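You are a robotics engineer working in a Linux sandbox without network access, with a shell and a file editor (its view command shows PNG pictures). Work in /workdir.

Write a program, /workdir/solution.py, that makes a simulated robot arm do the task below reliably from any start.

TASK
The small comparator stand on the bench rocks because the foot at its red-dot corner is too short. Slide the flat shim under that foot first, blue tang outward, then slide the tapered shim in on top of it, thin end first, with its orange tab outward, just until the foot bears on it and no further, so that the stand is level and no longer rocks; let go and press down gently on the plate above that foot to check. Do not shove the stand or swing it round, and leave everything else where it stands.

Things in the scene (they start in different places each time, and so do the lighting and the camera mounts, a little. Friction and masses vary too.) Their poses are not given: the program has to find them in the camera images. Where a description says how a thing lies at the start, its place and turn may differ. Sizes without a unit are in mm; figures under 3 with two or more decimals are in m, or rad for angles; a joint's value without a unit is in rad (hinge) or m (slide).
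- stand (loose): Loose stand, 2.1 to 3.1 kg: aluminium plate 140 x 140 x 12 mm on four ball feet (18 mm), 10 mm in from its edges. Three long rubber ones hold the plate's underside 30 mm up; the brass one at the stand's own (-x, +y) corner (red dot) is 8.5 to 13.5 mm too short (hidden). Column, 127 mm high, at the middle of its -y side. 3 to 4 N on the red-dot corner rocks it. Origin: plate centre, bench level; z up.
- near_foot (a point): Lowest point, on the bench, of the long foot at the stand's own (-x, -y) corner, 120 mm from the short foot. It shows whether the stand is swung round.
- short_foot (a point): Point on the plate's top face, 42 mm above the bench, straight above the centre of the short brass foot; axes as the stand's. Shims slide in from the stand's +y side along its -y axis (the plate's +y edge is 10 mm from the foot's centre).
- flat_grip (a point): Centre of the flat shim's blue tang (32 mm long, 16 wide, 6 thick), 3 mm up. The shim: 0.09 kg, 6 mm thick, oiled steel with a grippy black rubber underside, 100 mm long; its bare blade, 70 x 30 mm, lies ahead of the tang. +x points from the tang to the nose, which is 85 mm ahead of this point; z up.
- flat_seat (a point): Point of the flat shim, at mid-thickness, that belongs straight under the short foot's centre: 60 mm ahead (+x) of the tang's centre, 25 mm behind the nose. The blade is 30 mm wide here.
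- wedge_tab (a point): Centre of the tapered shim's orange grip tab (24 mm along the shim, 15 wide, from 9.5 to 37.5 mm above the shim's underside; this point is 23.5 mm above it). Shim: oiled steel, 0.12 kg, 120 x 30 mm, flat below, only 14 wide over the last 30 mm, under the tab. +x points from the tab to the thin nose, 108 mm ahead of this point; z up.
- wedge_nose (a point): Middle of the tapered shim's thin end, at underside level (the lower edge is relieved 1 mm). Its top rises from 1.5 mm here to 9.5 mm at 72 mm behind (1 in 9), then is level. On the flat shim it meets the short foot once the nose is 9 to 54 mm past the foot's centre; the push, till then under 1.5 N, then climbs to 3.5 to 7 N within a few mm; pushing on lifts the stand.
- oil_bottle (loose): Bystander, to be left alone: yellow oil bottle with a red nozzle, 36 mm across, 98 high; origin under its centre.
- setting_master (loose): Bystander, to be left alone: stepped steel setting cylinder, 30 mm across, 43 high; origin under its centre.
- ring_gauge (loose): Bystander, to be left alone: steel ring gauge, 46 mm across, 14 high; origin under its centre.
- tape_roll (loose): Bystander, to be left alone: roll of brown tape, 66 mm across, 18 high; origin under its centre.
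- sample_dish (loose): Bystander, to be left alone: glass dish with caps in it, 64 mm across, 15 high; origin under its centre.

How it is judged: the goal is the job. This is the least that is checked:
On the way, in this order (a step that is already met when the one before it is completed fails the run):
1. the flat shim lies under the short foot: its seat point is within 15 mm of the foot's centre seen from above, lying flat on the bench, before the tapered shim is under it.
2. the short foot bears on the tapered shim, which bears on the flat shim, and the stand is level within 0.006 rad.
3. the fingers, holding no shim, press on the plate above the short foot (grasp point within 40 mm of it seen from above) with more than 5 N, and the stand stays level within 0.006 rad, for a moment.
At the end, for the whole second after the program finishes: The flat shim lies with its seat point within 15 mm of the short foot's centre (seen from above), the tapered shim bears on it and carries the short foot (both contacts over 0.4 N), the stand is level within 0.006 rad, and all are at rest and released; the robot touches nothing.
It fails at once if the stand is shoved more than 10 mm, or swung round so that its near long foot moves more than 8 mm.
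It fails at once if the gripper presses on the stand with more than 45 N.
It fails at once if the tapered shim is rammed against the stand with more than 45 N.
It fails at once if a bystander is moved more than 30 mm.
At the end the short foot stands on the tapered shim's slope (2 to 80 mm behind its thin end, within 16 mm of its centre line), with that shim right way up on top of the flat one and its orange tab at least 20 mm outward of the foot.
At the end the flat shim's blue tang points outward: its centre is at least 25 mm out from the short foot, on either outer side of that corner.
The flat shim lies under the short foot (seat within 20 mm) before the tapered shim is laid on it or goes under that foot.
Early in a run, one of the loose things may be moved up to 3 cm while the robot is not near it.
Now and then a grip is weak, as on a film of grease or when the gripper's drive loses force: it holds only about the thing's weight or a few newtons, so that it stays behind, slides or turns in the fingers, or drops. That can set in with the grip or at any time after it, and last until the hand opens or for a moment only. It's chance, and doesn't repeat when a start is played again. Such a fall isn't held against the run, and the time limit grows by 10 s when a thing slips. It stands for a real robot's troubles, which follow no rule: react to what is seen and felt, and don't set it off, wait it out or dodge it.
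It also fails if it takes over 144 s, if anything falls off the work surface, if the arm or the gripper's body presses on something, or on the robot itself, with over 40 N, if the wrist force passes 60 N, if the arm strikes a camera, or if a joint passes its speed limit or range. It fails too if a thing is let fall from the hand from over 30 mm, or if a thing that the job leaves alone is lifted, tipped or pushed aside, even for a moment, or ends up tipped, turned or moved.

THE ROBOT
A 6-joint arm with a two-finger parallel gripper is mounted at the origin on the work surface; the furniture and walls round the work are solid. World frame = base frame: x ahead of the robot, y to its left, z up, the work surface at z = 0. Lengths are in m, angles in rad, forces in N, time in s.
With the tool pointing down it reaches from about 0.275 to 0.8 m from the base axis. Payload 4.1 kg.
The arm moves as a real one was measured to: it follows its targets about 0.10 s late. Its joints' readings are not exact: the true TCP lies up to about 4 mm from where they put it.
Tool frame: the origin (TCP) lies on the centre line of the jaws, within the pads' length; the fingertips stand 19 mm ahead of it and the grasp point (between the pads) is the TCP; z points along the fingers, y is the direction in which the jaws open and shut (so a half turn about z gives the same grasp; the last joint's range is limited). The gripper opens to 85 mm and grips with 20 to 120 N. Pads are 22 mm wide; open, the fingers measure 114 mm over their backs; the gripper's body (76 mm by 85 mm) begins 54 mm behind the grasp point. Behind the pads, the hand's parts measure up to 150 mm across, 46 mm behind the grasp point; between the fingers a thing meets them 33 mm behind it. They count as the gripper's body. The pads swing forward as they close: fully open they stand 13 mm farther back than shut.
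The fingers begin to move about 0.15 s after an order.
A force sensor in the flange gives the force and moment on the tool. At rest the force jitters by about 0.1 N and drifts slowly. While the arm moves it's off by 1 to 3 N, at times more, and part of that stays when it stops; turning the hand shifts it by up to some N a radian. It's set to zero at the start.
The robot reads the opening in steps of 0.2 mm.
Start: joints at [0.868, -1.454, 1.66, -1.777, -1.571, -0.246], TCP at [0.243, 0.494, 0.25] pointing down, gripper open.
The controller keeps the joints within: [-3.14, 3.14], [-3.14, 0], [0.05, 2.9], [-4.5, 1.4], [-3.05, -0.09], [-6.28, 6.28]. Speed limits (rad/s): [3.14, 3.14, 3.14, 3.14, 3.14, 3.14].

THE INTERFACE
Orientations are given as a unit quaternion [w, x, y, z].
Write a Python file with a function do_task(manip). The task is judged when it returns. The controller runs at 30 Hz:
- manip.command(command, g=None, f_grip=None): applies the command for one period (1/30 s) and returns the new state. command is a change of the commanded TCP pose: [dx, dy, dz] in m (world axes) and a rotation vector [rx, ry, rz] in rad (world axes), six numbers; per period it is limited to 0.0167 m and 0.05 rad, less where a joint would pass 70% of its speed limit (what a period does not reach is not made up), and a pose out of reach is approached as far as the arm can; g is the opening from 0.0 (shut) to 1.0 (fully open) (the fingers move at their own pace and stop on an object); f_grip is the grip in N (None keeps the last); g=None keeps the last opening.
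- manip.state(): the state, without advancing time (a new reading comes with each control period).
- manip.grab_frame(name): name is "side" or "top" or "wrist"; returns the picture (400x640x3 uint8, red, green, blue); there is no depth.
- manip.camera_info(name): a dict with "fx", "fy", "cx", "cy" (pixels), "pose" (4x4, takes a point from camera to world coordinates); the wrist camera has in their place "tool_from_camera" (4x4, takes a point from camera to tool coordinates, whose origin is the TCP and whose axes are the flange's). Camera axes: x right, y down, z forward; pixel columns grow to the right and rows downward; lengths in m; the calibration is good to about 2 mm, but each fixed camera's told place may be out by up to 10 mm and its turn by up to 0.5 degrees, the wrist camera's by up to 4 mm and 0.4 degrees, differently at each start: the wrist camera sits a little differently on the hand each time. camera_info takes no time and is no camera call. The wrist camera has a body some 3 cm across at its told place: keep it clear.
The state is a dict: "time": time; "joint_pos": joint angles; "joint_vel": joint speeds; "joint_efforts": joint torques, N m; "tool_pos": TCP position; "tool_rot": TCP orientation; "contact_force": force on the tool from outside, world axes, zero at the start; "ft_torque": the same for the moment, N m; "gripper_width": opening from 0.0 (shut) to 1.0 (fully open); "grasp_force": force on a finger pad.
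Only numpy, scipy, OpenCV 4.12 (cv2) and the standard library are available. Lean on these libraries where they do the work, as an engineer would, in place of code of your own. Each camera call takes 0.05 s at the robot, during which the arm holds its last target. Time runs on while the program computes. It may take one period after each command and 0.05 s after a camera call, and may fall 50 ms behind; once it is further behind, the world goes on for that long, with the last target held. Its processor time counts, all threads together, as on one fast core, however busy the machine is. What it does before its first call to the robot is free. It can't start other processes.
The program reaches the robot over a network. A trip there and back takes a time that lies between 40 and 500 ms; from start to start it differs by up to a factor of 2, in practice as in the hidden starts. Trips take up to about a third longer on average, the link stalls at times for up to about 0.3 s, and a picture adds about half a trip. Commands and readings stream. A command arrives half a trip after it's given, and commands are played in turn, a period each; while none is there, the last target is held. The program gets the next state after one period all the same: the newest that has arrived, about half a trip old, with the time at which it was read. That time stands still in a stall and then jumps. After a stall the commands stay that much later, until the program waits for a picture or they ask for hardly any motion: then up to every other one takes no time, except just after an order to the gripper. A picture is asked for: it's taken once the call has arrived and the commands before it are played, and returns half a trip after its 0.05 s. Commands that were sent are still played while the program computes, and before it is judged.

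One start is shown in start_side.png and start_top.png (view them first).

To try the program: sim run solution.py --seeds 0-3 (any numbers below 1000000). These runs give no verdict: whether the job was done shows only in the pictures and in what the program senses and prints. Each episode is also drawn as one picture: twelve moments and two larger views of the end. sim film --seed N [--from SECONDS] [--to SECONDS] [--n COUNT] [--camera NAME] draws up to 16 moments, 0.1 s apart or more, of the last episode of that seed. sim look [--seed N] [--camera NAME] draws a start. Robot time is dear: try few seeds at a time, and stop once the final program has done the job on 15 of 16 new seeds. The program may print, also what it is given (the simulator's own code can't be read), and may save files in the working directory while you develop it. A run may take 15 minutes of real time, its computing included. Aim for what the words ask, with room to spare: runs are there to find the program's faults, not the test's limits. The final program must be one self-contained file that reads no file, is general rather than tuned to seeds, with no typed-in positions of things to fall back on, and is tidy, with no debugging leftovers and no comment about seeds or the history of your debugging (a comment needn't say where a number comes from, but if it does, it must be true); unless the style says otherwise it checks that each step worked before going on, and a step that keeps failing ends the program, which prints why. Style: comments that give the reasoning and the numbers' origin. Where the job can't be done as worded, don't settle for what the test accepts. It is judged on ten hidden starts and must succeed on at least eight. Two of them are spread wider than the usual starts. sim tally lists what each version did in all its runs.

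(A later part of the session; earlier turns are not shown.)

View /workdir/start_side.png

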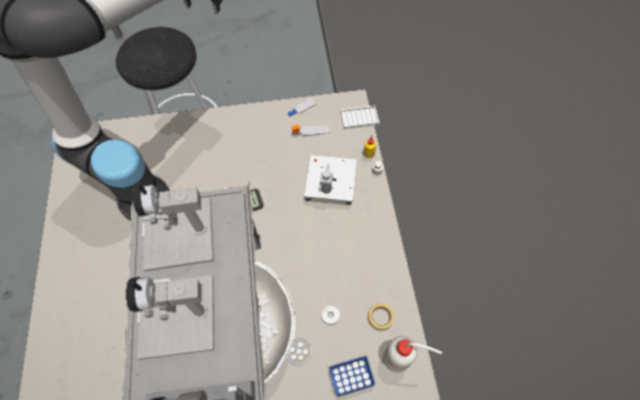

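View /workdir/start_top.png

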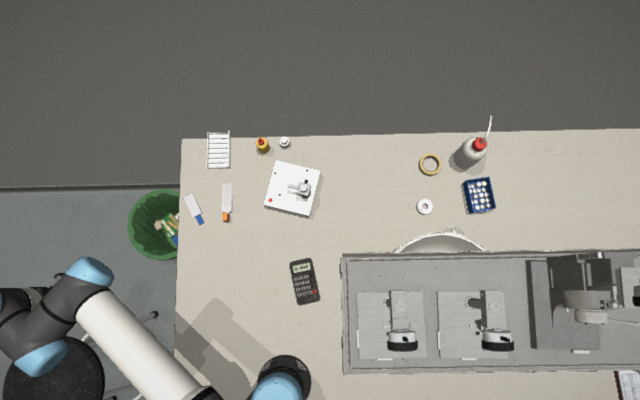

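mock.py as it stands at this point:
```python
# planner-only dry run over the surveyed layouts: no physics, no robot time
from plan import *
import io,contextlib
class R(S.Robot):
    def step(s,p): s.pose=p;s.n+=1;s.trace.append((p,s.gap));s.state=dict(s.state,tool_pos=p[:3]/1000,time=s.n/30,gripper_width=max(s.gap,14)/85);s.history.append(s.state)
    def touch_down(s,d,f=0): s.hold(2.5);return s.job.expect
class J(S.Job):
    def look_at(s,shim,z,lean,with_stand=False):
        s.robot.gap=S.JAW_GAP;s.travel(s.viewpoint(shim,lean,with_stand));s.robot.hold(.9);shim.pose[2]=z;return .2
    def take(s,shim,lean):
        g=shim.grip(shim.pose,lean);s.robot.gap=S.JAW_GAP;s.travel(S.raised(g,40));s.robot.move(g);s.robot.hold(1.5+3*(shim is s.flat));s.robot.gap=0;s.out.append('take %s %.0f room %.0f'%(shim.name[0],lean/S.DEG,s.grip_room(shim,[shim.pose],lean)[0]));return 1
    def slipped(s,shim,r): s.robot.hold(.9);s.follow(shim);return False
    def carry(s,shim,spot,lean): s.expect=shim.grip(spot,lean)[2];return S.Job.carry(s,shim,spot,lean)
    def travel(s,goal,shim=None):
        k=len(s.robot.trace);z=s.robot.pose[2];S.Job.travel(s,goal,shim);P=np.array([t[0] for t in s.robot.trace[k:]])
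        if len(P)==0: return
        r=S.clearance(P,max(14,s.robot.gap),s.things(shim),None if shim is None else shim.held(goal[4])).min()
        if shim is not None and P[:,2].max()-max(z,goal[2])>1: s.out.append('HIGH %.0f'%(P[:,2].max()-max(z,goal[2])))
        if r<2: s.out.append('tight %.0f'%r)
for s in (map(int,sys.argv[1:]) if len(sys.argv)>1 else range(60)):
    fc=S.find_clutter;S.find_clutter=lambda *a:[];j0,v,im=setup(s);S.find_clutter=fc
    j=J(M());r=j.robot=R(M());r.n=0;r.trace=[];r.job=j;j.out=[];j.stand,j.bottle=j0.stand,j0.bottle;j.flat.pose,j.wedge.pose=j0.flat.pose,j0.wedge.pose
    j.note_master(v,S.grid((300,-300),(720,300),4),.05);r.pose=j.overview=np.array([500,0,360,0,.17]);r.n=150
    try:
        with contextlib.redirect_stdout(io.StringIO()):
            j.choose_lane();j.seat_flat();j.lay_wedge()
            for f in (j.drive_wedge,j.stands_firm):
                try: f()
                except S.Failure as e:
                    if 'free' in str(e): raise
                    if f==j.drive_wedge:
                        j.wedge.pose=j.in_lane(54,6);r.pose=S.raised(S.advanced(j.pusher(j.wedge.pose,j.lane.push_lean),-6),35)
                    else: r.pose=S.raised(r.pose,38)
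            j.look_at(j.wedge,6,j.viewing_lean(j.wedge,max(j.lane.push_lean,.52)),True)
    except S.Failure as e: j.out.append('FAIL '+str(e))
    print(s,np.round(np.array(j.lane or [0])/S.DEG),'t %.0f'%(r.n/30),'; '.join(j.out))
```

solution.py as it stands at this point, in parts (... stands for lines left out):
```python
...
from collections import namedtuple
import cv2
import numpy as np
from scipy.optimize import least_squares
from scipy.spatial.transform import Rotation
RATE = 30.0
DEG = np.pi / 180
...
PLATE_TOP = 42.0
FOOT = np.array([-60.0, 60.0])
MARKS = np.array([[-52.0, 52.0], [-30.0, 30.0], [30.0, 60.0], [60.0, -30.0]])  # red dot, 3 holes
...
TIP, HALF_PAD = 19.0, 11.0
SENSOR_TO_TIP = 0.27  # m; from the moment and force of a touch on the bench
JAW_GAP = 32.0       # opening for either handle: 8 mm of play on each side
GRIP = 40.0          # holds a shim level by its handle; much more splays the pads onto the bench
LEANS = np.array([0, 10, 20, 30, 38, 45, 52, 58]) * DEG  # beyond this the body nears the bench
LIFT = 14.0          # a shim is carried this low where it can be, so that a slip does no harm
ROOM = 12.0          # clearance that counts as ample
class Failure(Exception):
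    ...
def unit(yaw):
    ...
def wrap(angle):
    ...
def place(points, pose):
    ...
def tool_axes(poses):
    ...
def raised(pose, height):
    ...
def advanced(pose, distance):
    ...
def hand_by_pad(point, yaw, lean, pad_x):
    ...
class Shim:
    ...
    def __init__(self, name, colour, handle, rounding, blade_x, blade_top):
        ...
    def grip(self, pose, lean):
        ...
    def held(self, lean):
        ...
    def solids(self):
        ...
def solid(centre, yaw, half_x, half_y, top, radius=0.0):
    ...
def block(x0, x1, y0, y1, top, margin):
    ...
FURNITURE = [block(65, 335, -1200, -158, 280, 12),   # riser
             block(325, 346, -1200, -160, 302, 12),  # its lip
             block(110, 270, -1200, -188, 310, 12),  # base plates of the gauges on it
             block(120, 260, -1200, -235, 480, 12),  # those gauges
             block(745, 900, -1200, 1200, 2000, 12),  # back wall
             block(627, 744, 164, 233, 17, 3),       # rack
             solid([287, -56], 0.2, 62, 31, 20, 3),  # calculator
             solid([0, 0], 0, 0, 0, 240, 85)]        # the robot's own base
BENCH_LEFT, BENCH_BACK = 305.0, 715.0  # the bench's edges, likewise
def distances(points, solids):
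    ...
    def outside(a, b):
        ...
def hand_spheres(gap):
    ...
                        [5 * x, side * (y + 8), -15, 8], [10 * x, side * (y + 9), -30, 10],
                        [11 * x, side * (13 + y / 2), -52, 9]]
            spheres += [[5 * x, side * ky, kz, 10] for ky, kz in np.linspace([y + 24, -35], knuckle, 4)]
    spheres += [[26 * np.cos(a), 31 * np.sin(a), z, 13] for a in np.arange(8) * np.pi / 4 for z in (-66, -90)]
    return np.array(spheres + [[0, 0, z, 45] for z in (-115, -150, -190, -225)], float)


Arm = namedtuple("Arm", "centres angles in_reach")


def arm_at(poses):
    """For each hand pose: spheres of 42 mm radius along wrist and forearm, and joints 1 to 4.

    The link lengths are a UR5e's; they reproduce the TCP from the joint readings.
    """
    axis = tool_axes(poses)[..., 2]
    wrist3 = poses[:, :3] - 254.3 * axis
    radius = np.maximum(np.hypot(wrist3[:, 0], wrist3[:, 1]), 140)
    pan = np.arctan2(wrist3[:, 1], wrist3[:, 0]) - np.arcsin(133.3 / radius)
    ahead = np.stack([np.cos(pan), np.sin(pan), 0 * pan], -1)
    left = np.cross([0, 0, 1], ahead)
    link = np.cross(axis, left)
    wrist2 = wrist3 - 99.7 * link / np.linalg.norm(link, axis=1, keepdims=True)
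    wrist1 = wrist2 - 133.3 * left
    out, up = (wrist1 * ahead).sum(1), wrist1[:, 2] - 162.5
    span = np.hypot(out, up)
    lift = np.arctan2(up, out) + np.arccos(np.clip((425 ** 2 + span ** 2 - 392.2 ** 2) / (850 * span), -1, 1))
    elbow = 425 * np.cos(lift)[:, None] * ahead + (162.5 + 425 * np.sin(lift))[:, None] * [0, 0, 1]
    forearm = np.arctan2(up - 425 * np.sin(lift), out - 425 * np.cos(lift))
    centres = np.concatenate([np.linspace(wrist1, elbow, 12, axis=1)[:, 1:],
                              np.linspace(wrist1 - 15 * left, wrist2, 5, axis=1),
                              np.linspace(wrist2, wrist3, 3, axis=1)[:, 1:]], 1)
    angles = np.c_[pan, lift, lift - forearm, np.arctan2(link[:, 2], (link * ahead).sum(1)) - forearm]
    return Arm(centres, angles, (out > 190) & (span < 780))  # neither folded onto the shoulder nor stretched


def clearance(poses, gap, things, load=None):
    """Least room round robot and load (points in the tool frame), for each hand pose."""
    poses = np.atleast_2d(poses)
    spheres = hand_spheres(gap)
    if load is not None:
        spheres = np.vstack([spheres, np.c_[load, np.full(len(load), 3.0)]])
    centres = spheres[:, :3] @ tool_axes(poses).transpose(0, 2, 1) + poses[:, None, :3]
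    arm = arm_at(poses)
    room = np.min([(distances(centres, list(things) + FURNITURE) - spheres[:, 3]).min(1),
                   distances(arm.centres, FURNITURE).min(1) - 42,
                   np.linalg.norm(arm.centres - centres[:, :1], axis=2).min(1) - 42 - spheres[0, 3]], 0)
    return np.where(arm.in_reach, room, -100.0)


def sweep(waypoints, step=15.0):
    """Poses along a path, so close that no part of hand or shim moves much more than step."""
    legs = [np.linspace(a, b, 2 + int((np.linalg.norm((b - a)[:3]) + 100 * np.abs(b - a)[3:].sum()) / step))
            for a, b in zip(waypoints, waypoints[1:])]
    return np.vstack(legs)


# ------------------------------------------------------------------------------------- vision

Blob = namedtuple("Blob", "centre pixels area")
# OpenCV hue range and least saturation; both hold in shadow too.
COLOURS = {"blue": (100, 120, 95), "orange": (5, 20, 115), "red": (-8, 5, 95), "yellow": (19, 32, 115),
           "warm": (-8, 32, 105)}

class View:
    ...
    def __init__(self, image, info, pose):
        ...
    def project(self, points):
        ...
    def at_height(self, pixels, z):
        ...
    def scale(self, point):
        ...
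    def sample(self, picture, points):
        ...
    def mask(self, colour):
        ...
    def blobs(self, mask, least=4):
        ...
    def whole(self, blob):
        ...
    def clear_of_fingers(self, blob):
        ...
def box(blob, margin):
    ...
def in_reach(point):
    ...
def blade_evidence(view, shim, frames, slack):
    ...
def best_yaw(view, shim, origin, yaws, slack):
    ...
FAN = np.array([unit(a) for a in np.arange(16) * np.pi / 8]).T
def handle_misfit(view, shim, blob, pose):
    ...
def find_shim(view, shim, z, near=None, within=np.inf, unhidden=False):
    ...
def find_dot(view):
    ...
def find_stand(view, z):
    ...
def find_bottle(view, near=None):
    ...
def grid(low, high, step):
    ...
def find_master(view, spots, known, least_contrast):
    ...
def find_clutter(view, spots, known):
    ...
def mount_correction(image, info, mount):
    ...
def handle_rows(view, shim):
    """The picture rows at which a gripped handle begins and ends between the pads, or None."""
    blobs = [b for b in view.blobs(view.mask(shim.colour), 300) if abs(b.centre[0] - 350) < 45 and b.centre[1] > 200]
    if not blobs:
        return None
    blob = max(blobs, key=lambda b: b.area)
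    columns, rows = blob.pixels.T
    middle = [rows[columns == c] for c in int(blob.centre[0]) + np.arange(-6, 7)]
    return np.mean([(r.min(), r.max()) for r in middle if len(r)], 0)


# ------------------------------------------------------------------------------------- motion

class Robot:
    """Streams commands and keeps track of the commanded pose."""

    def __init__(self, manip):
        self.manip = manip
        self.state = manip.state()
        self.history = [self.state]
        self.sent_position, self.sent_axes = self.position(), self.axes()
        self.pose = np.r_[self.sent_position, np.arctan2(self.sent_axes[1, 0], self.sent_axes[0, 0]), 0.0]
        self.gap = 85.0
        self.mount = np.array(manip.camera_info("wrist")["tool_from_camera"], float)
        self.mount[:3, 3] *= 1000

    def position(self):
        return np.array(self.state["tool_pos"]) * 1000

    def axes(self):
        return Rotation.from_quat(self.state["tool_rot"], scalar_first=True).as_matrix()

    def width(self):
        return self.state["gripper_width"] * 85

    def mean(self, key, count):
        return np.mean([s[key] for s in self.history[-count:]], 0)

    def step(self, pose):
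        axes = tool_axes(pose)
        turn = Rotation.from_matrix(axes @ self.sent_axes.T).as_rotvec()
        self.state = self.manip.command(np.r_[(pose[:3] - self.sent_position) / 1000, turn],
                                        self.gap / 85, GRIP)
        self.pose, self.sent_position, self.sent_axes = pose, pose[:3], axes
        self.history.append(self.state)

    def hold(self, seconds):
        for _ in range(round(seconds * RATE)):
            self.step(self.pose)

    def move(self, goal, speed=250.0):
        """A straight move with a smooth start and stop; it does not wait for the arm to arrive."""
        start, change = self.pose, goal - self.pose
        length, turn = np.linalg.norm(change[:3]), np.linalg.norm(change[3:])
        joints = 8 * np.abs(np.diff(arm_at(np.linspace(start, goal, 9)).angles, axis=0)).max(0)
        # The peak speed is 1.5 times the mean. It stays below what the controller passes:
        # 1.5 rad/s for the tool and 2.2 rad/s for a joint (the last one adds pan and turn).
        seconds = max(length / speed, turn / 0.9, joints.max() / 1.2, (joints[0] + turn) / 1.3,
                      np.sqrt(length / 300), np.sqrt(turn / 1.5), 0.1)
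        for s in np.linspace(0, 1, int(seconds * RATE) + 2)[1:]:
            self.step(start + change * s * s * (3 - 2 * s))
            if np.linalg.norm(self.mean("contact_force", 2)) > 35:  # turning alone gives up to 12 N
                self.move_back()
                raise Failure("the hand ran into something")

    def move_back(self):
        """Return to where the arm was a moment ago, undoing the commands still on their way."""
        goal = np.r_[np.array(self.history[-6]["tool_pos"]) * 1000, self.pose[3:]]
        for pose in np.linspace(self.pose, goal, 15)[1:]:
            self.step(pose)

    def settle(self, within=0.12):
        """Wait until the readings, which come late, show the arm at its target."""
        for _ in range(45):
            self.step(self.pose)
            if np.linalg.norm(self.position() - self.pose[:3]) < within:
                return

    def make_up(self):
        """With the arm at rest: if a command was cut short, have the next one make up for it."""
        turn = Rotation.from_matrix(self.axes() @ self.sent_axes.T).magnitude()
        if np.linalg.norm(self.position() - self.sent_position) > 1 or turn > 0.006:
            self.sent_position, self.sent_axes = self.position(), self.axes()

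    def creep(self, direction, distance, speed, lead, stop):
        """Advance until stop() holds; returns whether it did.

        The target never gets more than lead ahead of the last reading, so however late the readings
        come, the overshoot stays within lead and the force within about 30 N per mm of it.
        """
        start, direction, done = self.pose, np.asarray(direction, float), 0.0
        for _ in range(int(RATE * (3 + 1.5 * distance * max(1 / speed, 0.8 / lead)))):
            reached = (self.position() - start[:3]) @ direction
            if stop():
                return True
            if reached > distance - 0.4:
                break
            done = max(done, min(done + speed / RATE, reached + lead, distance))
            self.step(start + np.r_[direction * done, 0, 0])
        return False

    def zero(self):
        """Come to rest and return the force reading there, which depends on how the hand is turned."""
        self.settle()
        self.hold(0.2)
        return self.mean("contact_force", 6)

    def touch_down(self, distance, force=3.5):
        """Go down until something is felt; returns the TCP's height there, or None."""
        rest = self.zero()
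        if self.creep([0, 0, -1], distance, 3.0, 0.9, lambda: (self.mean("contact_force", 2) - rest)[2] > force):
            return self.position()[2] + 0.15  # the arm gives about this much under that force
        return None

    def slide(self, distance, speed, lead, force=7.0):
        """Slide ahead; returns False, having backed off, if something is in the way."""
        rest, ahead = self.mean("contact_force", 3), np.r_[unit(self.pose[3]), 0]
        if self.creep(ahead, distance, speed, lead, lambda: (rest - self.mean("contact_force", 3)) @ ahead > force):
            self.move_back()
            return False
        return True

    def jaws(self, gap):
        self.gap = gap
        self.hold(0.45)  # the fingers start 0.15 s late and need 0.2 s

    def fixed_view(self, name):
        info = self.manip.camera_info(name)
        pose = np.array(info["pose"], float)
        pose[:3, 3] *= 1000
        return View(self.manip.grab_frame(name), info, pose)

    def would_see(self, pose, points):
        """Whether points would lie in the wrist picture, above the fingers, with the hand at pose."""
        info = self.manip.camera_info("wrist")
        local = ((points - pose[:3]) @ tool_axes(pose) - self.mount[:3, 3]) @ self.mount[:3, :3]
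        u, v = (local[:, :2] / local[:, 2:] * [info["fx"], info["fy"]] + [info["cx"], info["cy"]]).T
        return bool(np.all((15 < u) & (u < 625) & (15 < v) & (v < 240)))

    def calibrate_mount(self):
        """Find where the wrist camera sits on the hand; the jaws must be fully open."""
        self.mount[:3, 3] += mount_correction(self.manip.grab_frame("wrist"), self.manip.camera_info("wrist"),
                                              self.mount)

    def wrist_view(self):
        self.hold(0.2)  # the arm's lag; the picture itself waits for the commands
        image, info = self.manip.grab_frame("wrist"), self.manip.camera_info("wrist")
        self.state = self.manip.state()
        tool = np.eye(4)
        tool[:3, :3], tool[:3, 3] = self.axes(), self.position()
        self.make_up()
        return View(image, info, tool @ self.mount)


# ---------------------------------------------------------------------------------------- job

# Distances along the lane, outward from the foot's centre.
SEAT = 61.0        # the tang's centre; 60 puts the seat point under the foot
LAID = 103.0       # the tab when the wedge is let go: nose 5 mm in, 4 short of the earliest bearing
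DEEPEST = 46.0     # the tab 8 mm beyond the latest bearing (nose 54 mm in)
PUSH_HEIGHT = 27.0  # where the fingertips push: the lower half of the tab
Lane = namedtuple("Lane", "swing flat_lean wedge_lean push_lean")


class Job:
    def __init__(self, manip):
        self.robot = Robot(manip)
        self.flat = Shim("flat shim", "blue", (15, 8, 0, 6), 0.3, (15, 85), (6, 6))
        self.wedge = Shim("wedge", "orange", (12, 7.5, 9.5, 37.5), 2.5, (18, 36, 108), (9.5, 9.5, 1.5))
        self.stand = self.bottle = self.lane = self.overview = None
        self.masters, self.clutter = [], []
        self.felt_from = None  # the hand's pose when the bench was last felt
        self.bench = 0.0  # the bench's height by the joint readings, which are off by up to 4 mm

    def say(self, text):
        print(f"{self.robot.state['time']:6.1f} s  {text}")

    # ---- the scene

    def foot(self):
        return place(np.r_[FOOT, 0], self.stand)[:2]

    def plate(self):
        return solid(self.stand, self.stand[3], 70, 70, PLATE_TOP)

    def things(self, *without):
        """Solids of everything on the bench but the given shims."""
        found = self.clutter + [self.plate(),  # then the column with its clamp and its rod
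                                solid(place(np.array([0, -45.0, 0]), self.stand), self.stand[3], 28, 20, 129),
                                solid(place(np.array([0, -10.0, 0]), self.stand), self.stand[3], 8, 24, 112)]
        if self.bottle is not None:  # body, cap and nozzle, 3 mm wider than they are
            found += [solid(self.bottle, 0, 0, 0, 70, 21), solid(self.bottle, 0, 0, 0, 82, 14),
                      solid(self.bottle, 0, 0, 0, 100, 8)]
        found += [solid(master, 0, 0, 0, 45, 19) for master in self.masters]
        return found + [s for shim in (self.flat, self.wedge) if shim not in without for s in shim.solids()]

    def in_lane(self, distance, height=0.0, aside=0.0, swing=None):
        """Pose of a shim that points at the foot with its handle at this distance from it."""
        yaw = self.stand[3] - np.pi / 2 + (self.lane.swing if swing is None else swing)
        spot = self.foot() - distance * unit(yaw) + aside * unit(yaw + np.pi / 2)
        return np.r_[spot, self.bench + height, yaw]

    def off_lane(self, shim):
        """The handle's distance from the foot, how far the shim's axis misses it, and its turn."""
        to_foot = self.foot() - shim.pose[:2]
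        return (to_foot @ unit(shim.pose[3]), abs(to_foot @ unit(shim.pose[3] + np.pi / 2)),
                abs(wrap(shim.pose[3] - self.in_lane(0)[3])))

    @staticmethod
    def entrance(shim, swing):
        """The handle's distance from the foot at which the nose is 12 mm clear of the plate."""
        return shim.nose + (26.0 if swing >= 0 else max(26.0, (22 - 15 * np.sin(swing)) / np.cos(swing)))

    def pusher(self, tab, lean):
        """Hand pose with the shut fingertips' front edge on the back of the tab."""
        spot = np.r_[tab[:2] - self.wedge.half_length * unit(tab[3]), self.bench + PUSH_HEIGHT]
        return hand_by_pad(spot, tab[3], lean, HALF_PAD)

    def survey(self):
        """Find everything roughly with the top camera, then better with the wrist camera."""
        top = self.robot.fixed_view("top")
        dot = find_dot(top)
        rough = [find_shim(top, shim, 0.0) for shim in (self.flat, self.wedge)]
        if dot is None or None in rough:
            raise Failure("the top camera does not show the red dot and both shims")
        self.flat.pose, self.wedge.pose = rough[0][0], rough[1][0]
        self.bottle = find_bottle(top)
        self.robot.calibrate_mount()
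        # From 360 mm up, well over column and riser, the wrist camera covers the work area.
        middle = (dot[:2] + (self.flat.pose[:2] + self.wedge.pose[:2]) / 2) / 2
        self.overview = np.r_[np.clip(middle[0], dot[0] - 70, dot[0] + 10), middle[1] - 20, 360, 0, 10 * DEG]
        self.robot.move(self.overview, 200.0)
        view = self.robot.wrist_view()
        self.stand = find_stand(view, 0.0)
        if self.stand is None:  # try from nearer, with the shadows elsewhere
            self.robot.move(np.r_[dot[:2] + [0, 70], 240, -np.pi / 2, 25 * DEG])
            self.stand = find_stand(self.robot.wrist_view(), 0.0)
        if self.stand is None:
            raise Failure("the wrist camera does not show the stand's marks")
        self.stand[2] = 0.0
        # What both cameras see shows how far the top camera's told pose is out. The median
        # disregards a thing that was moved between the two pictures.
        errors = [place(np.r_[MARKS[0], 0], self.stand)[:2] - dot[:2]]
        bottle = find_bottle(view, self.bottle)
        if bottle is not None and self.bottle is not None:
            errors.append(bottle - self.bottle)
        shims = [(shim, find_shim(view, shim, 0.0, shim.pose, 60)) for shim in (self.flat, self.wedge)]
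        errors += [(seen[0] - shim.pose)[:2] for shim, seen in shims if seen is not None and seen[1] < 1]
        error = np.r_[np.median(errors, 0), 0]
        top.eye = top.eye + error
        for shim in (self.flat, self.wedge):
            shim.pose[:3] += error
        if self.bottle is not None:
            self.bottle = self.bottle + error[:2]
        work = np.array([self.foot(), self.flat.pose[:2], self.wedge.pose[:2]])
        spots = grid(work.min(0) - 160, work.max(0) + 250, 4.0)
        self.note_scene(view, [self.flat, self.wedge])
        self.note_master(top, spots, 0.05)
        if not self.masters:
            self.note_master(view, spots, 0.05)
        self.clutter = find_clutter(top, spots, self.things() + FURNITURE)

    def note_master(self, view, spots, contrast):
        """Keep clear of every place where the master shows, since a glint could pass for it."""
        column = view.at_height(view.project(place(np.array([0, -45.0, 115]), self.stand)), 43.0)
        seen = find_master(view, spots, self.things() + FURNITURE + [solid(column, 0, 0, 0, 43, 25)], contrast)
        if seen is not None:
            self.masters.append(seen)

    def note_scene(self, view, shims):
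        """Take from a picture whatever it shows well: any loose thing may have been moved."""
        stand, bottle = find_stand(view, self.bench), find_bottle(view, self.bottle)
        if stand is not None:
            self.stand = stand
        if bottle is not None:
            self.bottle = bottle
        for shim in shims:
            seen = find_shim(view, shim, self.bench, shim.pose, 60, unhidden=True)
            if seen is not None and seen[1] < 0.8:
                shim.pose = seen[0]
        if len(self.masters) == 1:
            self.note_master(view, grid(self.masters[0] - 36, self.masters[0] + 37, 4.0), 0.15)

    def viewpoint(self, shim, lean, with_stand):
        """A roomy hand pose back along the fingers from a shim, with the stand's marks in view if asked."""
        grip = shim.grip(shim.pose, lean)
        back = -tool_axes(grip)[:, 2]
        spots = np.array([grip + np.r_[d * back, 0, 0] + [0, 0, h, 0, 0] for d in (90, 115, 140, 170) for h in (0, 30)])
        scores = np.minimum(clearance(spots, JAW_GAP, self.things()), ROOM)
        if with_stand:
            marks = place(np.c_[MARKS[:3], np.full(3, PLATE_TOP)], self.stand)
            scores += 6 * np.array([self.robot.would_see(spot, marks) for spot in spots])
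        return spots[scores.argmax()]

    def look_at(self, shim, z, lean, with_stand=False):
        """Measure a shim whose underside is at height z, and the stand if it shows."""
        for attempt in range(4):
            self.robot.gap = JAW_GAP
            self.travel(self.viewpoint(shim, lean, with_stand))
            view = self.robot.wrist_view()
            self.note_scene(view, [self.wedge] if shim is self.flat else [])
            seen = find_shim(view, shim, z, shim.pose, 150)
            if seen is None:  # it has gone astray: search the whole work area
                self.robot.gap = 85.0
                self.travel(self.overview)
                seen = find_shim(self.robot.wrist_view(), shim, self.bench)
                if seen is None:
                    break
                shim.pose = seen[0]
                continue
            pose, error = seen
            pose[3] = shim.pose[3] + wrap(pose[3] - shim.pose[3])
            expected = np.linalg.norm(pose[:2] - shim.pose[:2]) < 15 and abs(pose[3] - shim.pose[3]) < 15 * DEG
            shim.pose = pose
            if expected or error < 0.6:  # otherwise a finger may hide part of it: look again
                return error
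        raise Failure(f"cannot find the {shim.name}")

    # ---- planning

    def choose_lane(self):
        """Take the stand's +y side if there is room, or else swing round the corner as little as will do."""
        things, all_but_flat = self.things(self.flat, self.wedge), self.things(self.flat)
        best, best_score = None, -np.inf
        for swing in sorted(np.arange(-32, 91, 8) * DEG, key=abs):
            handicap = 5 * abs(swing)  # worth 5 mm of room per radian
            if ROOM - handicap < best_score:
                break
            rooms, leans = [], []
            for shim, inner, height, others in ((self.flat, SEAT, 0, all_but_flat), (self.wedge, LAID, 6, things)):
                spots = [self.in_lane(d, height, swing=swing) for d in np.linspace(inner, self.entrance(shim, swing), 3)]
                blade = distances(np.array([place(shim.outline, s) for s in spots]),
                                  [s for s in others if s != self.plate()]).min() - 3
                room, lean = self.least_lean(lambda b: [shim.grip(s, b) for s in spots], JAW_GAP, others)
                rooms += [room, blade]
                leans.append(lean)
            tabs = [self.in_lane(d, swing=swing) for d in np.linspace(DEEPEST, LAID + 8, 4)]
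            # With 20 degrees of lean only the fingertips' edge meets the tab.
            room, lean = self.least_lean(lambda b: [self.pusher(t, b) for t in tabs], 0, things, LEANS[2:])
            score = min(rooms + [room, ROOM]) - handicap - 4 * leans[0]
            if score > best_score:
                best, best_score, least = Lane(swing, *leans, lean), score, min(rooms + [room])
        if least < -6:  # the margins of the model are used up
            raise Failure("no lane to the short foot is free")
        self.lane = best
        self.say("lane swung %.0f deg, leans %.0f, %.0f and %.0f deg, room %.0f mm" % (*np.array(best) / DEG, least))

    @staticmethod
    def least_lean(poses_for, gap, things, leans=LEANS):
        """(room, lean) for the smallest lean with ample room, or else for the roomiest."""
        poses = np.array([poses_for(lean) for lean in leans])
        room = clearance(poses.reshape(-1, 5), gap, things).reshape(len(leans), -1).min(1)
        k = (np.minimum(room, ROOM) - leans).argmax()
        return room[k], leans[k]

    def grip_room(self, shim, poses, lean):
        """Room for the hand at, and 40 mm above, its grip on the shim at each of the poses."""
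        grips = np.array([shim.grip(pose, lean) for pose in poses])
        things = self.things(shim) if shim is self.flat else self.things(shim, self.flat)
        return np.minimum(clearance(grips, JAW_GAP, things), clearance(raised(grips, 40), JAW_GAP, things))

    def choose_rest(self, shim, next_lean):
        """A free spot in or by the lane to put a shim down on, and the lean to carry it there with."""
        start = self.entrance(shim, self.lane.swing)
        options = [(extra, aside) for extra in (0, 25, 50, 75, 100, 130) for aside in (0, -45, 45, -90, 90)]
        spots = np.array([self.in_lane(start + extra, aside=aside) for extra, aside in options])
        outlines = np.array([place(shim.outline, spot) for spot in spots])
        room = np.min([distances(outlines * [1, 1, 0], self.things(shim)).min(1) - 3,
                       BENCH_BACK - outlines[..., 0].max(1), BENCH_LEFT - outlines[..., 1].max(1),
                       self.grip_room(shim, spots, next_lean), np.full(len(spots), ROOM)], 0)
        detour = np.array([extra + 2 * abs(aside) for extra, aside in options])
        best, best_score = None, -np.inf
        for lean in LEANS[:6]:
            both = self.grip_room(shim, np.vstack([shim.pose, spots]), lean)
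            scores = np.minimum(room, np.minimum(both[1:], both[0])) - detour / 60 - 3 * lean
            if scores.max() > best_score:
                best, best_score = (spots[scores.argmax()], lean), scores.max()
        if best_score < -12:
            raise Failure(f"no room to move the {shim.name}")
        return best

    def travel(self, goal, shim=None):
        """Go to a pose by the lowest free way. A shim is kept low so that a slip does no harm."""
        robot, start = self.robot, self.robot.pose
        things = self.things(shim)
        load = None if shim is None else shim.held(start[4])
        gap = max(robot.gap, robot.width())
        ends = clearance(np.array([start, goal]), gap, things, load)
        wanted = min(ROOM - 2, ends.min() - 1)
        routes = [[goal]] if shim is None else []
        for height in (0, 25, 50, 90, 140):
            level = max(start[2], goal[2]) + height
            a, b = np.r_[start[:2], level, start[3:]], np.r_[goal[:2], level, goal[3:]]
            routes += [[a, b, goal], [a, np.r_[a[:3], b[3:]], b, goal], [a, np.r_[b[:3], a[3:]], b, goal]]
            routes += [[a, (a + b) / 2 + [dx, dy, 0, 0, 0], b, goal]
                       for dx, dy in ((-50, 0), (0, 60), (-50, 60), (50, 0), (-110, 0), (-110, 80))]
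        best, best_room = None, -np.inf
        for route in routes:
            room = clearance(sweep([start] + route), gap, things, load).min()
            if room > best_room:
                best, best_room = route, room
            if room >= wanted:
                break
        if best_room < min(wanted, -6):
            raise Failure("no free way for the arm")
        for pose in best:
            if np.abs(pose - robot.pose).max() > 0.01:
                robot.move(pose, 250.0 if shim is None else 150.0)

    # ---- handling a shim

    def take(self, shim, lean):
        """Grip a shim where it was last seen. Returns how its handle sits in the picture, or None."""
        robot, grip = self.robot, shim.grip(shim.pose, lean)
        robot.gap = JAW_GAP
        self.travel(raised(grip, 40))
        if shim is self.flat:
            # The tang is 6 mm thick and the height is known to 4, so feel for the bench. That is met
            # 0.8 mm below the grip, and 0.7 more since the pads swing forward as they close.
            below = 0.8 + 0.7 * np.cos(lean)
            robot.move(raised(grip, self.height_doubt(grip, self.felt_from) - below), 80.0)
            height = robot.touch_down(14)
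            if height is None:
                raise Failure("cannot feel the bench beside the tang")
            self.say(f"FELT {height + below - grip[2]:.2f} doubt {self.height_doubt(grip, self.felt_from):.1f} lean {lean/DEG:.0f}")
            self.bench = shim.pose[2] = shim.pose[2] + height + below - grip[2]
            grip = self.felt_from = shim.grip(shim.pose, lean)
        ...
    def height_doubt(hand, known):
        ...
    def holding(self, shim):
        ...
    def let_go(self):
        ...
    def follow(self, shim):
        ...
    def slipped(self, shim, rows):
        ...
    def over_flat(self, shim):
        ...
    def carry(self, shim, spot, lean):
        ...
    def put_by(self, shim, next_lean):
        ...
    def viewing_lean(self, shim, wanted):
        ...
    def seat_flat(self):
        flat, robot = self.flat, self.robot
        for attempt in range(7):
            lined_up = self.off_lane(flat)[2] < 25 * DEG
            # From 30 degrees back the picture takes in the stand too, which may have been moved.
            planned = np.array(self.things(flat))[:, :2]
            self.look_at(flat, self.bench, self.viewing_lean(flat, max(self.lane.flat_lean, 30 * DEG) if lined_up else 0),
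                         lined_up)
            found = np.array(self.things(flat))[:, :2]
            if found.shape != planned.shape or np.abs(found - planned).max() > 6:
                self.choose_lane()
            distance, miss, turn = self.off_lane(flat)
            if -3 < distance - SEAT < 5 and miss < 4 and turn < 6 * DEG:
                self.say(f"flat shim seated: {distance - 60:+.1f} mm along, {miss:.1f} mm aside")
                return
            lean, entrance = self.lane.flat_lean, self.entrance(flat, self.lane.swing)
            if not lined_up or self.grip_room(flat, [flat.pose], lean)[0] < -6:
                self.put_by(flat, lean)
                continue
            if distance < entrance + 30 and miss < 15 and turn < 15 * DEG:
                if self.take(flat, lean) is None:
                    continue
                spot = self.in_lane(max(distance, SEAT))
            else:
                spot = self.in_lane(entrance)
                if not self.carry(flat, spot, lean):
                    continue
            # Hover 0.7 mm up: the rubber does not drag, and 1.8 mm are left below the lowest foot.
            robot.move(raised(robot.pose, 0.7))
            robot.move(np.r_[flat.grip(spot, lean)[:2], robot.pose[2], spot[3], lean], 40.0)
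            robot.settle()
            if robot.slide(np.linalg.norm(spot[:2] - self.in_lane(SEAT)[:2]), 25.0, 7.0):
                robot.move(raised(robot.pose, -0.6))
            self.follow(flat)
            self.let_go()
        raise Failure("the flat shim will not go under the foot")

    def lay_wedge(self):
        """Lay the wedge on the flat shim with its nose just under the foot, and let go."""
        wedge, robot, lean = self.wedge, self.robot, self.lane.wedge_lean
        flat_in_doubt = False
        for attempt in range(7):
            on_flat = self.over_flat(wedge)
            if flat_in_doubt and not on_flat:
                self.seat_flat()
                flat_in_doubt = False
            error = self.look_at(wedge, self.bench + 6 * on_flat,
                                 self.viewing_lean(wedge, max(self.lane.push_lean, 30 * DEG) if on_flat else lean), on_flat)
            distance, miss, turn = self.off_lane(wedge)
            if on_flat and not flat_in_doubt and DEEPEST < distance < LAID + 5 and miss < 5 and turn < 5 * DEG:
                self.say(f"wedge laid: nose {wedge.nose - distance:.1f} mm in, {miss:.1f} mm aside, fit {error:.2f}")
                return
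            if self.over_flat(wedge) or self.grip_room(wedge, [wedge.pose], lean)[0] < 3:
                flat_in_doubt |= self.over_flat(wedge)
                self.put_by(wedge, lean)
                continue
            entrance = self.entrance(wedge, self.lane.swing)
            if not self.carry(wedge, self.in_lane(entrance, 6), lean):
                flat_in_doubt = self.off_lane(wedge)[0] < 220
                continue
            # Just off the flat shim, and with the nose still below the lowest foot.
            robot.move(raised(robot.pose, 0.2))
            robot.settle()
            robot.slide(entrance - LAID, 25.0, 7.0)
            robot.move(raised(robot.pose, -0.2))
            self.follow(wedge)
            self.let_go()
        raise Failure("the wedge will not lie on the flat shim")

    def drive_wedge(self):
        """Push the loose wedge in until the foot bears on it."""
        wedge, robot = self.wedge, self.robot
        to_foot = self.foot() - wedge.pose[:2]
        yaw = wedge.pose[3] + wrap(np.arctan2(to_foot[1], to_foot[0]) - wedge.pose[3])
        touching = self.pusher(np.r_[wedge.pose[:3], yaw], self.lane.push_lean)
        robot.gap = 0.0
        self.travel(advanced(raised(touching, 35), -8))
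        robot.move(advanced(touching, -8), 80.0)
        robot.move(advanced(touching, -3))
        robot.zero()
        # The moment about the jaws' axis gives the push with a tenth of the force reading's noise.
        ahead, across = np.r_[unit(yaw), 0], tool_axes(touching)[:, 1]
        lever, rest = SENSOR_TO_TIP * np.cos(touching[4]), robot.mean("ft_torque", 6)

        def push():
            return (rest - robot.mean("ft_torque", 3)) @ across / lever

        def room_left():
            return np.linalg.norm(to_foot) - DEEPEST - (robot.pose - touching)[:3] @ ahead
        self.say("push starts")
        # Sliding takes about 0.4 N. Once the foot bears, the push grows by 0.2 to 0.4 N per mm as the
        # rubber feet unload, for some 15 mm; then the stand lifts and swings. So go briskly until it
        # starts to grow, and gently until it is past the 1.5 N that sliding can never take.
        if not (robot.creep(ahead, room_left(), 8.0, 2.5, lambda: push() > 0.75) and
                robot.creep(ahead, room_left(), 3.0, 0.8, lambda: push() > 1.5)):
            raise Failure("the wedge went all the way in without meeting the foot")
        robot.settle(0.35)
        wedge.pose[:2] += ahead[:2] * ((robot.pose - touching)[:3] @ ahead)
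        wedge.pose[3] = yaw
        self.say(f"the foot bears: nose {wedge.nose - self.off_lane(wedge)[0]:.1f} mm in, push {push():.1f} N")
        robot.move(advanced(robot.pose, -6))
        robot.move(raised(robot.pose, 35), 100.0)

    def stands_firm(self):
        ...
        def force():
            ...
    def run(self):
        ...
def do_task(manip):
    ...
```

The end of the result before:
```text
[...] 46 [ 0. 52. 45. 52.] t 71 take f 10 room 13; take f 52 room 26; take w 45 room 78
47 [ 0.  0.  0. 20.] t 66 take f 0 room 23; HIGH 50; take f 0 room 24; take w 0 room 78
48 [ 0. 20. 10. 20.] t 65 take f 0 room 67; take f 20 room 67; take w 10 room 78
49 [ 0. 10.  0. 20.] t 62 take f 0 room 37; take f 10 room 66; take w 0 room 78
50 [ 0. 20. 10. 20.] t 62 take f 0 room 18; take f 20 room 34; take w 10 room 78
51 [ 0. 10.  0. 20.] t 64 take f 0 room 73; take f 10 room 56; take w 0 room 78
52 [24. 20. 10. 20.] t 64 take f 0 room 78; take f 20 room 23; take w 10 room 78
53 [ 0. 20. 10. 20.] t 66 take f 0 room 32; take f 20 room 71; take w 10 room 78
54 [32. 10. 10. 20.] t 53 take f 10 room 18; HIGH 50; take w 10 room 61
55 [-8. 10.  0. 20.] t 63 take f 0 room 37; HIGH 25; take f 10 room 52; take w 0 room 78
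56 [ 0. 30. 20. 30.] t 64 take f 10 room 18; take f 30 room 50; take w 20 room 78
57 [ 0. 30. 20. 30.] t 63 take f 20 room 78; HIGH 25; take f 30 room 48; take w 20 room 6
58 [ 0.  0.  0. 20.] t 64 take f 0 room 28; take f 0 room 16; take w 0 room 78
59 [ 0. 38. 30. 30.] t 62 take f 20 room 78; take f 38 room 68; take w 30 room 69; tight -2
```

```bash
cd /workdir; python3 - <<'E'
s=open('/workdir/solution.py').read()
def rep(a,b):
    global s
    assert s.count(a)>=1,a
    s=s.replace(a,b)
def between(a,b,new):
    global s
    i=s.index(a);j=s.index(b,i);s=s[:i]+new+s[j:]
rep('"centres angles in_reach"','"centres angles reach"')
rep("    return Arm(centres, angles, (out > 190) & (span < 780))  # neither folded onto the shoulder nor stretched",
    "    # Reach to spare: the wrist must not fold onto the shoulder, nor the elbow straighten.\n    return Arm(centres, angles, np.minimum(out - 175, 790 - span))")
between("    room = np.min([(distances(centres","def sweep",'''    return np.min([(distances(centres, list(things) + FURNITURE) - spheres[:, 3]).min(1),
                   distances(arm.centres, FURNITURE).min(1) - 42, arm.reach,
                   np.linalg.norm(arm.centres - centres[:, :1], axis=2).min(1) - 42 - spheres[0, 3]], 0)


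''')
between("def sweep","# ------------------------------------------------------------------------------------- vision",'''def span(change):
    """About how far a change of hand pose moves the hand's or a held shim's outer parts."""
    return np.linalg.norm(change[..., :3], axis=-1) + 100 * np.abs(change[..., 3:]).sum(-1)


def sweep(waypoints):
    """Poses along a path, 15 mm apart."""
    return np.vstack([np.linspace(a, b, 2 + int(span(b - a) / 15)) for a, b in zip(waypoints, waypoints[1:])])


''')
rep("    span = np.hypot(out, up)","    stretch = np.hypot(out, up)");rep("span ** 2 - 392.2 ** 2) / (850 * span)","stretch ** 2 - 392.2 ** 2) / (850 * stretch)");rep("790 - span","790 - stretch")
between("        gap = max(robot.gap, robot.width())","    # ---- handling a shim",'''        gap = max(robot.gap, robot.width())
        start_room, goal_room = clearance(np.array([start, goal]), gap, things, load)
        best, best_spare = None, -np.inf
        for route in self.routes(start, goal, shim is None):
            poses = sweep([start] + route)
            # Where an end of the way is tight, the room only has to grow with the distance from it.
            wanted = np.min([np.full(len(poses), ROOM - 3), start_room - 1 + span(poses - start) / 25,
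                             goal_room - 1 + span(poses - goal) / 25], 0)
            spare = (clearance(poses, gap, things, load) - wanted).min()
            if spare > best_spare:
                best, best_spare = route, spare
            if spare >= 0:
                break
        if best_spare < -ROOM:
            raise Failure("no free way for the arm")
        for pose in best:
            if span(pose - robot.pose) > 0.01:
                robot.move(pose, 250.0 if shim is None else 150.0)

    @staticmethod
    def routes(start, goal, empty_handed):
        """Lists of waypoints from start to goal, the low and direct ones first."""
        if empty_handed:
            yield [goal]
        detours = [(-50, 0), (50, 0), (0, -50), (0, 50), (-100, 0), (-100, 70), (-100, -70)]
        for height in (0, 30, 60, 100, 150):
            level = max(start[2], goal[2]) + height
            a, b = np.r_[start[:2], level, start[3:]], np.r_[goal[:2], level, goal[3:]]
            yield [a, b, goal]
            yield [a, np.r_[a[:3], b[3:]], b, goal]
            yield [a, np.r_[b[:3], a[3:]], b, goal]
            for dx, dy in detours[:2] if empty_handed else detours:
                yield [a, (a + b) / 2 + [dx, dy, 0, 0, 0], b, goal]
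            if height == 0 and not empty_handed:  # back out, go round, and come in again
                for back in (50, 100, 150):
                    for dx, dy in [(0, 0)] + detours:
                        out = advanced(a, -back)
                        yield [a, out, b + [dx, dy, 0, 0, 0], b, goal]
                        yield [a, out, np.r_[b[:2] + [dx, dy], level, a[3:]], b, goal]

''')
rep("            lined_up = self.off_lane(flat)[2] < 25 * DEG\n","            distance, miss, turn = self.off_lane(flat)\n            lined_up = turn < 25 * DEG and miss < 100\n")
rep("        wedge, robot, lean = self.wedge, self.robot, self.lane.wedge_lean\n","        wedge, robot = self.wedge, self.robot\n")
rep("if on_flat else lean), on_flat)","if on_flat else self.lane.wedge_lean), on_flat)")
between("            if self.over_flat(wedge) or self.grip_room","            if not self.carry(wedge, self.in_lane(entrance, 6)",'''            # One grip does if some lean suits both ends of the way nearly as well as each alone.
            entrance = self.entrance(wedge, self.lane.swing)
            spots = [wedge.pose, self.in_lane(entrance, 6), self.in_lane(LAID, 6)]
            rooms = np.minimum([self.grip_room(wedge, spots, lean) for lean in LEANS], ROOM)
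            k = (rooms.min(1) - LEANS).argmax()
            lean = LEANS[k]
            if self.over_flat(wedge) or rooms[k].min() < min(rooms.max(0).min() - 3, 5):
                flat_in_doubt |= self.over_flat(wedge)
                self.put_by(wedge, self.lane.wedge_lean)
                continue
''')
open('/workdir/solution.py','w').write(s)
m=open('/workdir/mock.py').read()
m=m.replace("s.out.append('tight %.0f'%r)","s.out.append('tight %.0f %s %s'%(r,shim is not None,S.clearance(P[[0,-1]],max(14,s.robot.gap),s.things(shim),None if shim is None else shim.held(goal[4])).round()))").replace("'t %.0f'%(r.n/30)","'t %.0f cpu %.1f'%(r.n/30,time.time()-t0)").replace("    try:\n        with","    t0=time.time()\n    try:\n        with")
open('/workdir/mock.py','w').write(m)
E
python3 mock.py | grep -e HIGH -e tight -e FAIL -e 'take w.*take w' -e 'room -' -e 'cpu [1-9]'
```

```text
1 [ 0. 30. 20. 30.] t 63 cpu 0.2 take f 10 room 25; HIGH 30; take f 30 room 34; take w 20 room 78
6 [16. 10.  0. 20.] t 62 cpu 0.1 take f 0 room 78; take f 10 room 54; take w 0 room -1
7 [-16.  20.  10.  20.] t 67 cpu 0.3 take f 0 room 78; HIGH 30; tight -11 False [ 31. -11.]; tight -10 False [-10.  12.]; take f 20 room 12; take w 20 room 5; HIGH 30; tight -22 False [ 11. -22.]; tight -21 False [-21.  14.]
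12 [64. 20. 10. 20.] t 62 cpu 0.2 take f 10 room 20; HIGH 60; take f 20 room 14; take w 10 room 57
14 [ 0. 58. 52. 58.] t 69 cpu 0.1 take f 45 room 18; take f 58 room 28; take w 52 room 44; tight 1 False [16.  1.]
18 [24. 10.  0. 20.] t 63 cpu 0.2 take f 0 room 78; HIGH 30; take f 10 room 13; take w 0 room 60
19 [ 0. 20. 10. 20.] t 64 cpu 0.1 take f 0 room 19; tight -3 True [-3. 18.]; take f 20 room 46; take w 10 room 78
22 [ 0. 30. 20. 20.] t 69 cpu 0.1 take f 0 room 78; take f 30 room 66; take w 20 room 73; tight -5 True [-5. 14.]
23 [ 8. 10.  0. 20.] t 68 cpu 0.2 take f 38 room 6; HIGH 60; take f 10 room 34; take w 0 room 56
27 [48. 30. 20. 20.] t 62 cpu 0.2 take f 20 room 57; HIGH 60; tight -25 False [ 27. -25.]; tight -25 False [-25.  10.]; take f 30 room 10; take w 20 room 57; tight -15 False [ 11. -15.]; tight -15 False [-15.  17.]
38 [ 0. 45. 38. 38.] t 65 cpu 0.2 take f 30 room 14; HIGH 30; take f 45 room 44; tight -24 False [ 42. -24.]; tight -23 False [-23.  15.]; take w 38 room 36
40 [ 0.  0.  0. 20.] t 66 cpu 0.2 take f 0 room 78; take f 0 room 30; take w 0 room 76; tight -5 True [-5. 14.]
54 [32. 10. 10. 20.] t 61 cpu 0.2 take f 0 room 18; HIGH 60; take f 10 room 24; take w 10 room 61
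55 [-8. 10.  0. 20.] t 63 cpu 0.2 take f 0 room 37; HIGH 30; take f 10 room 52; take w 0 room 78
59 [ 0. 38. 30. 30.] t 62 cpu 0.1 take f 20 room 78; take f 38 room 68; take w 30 room 69; tight -2 True [-2. 14.]
```

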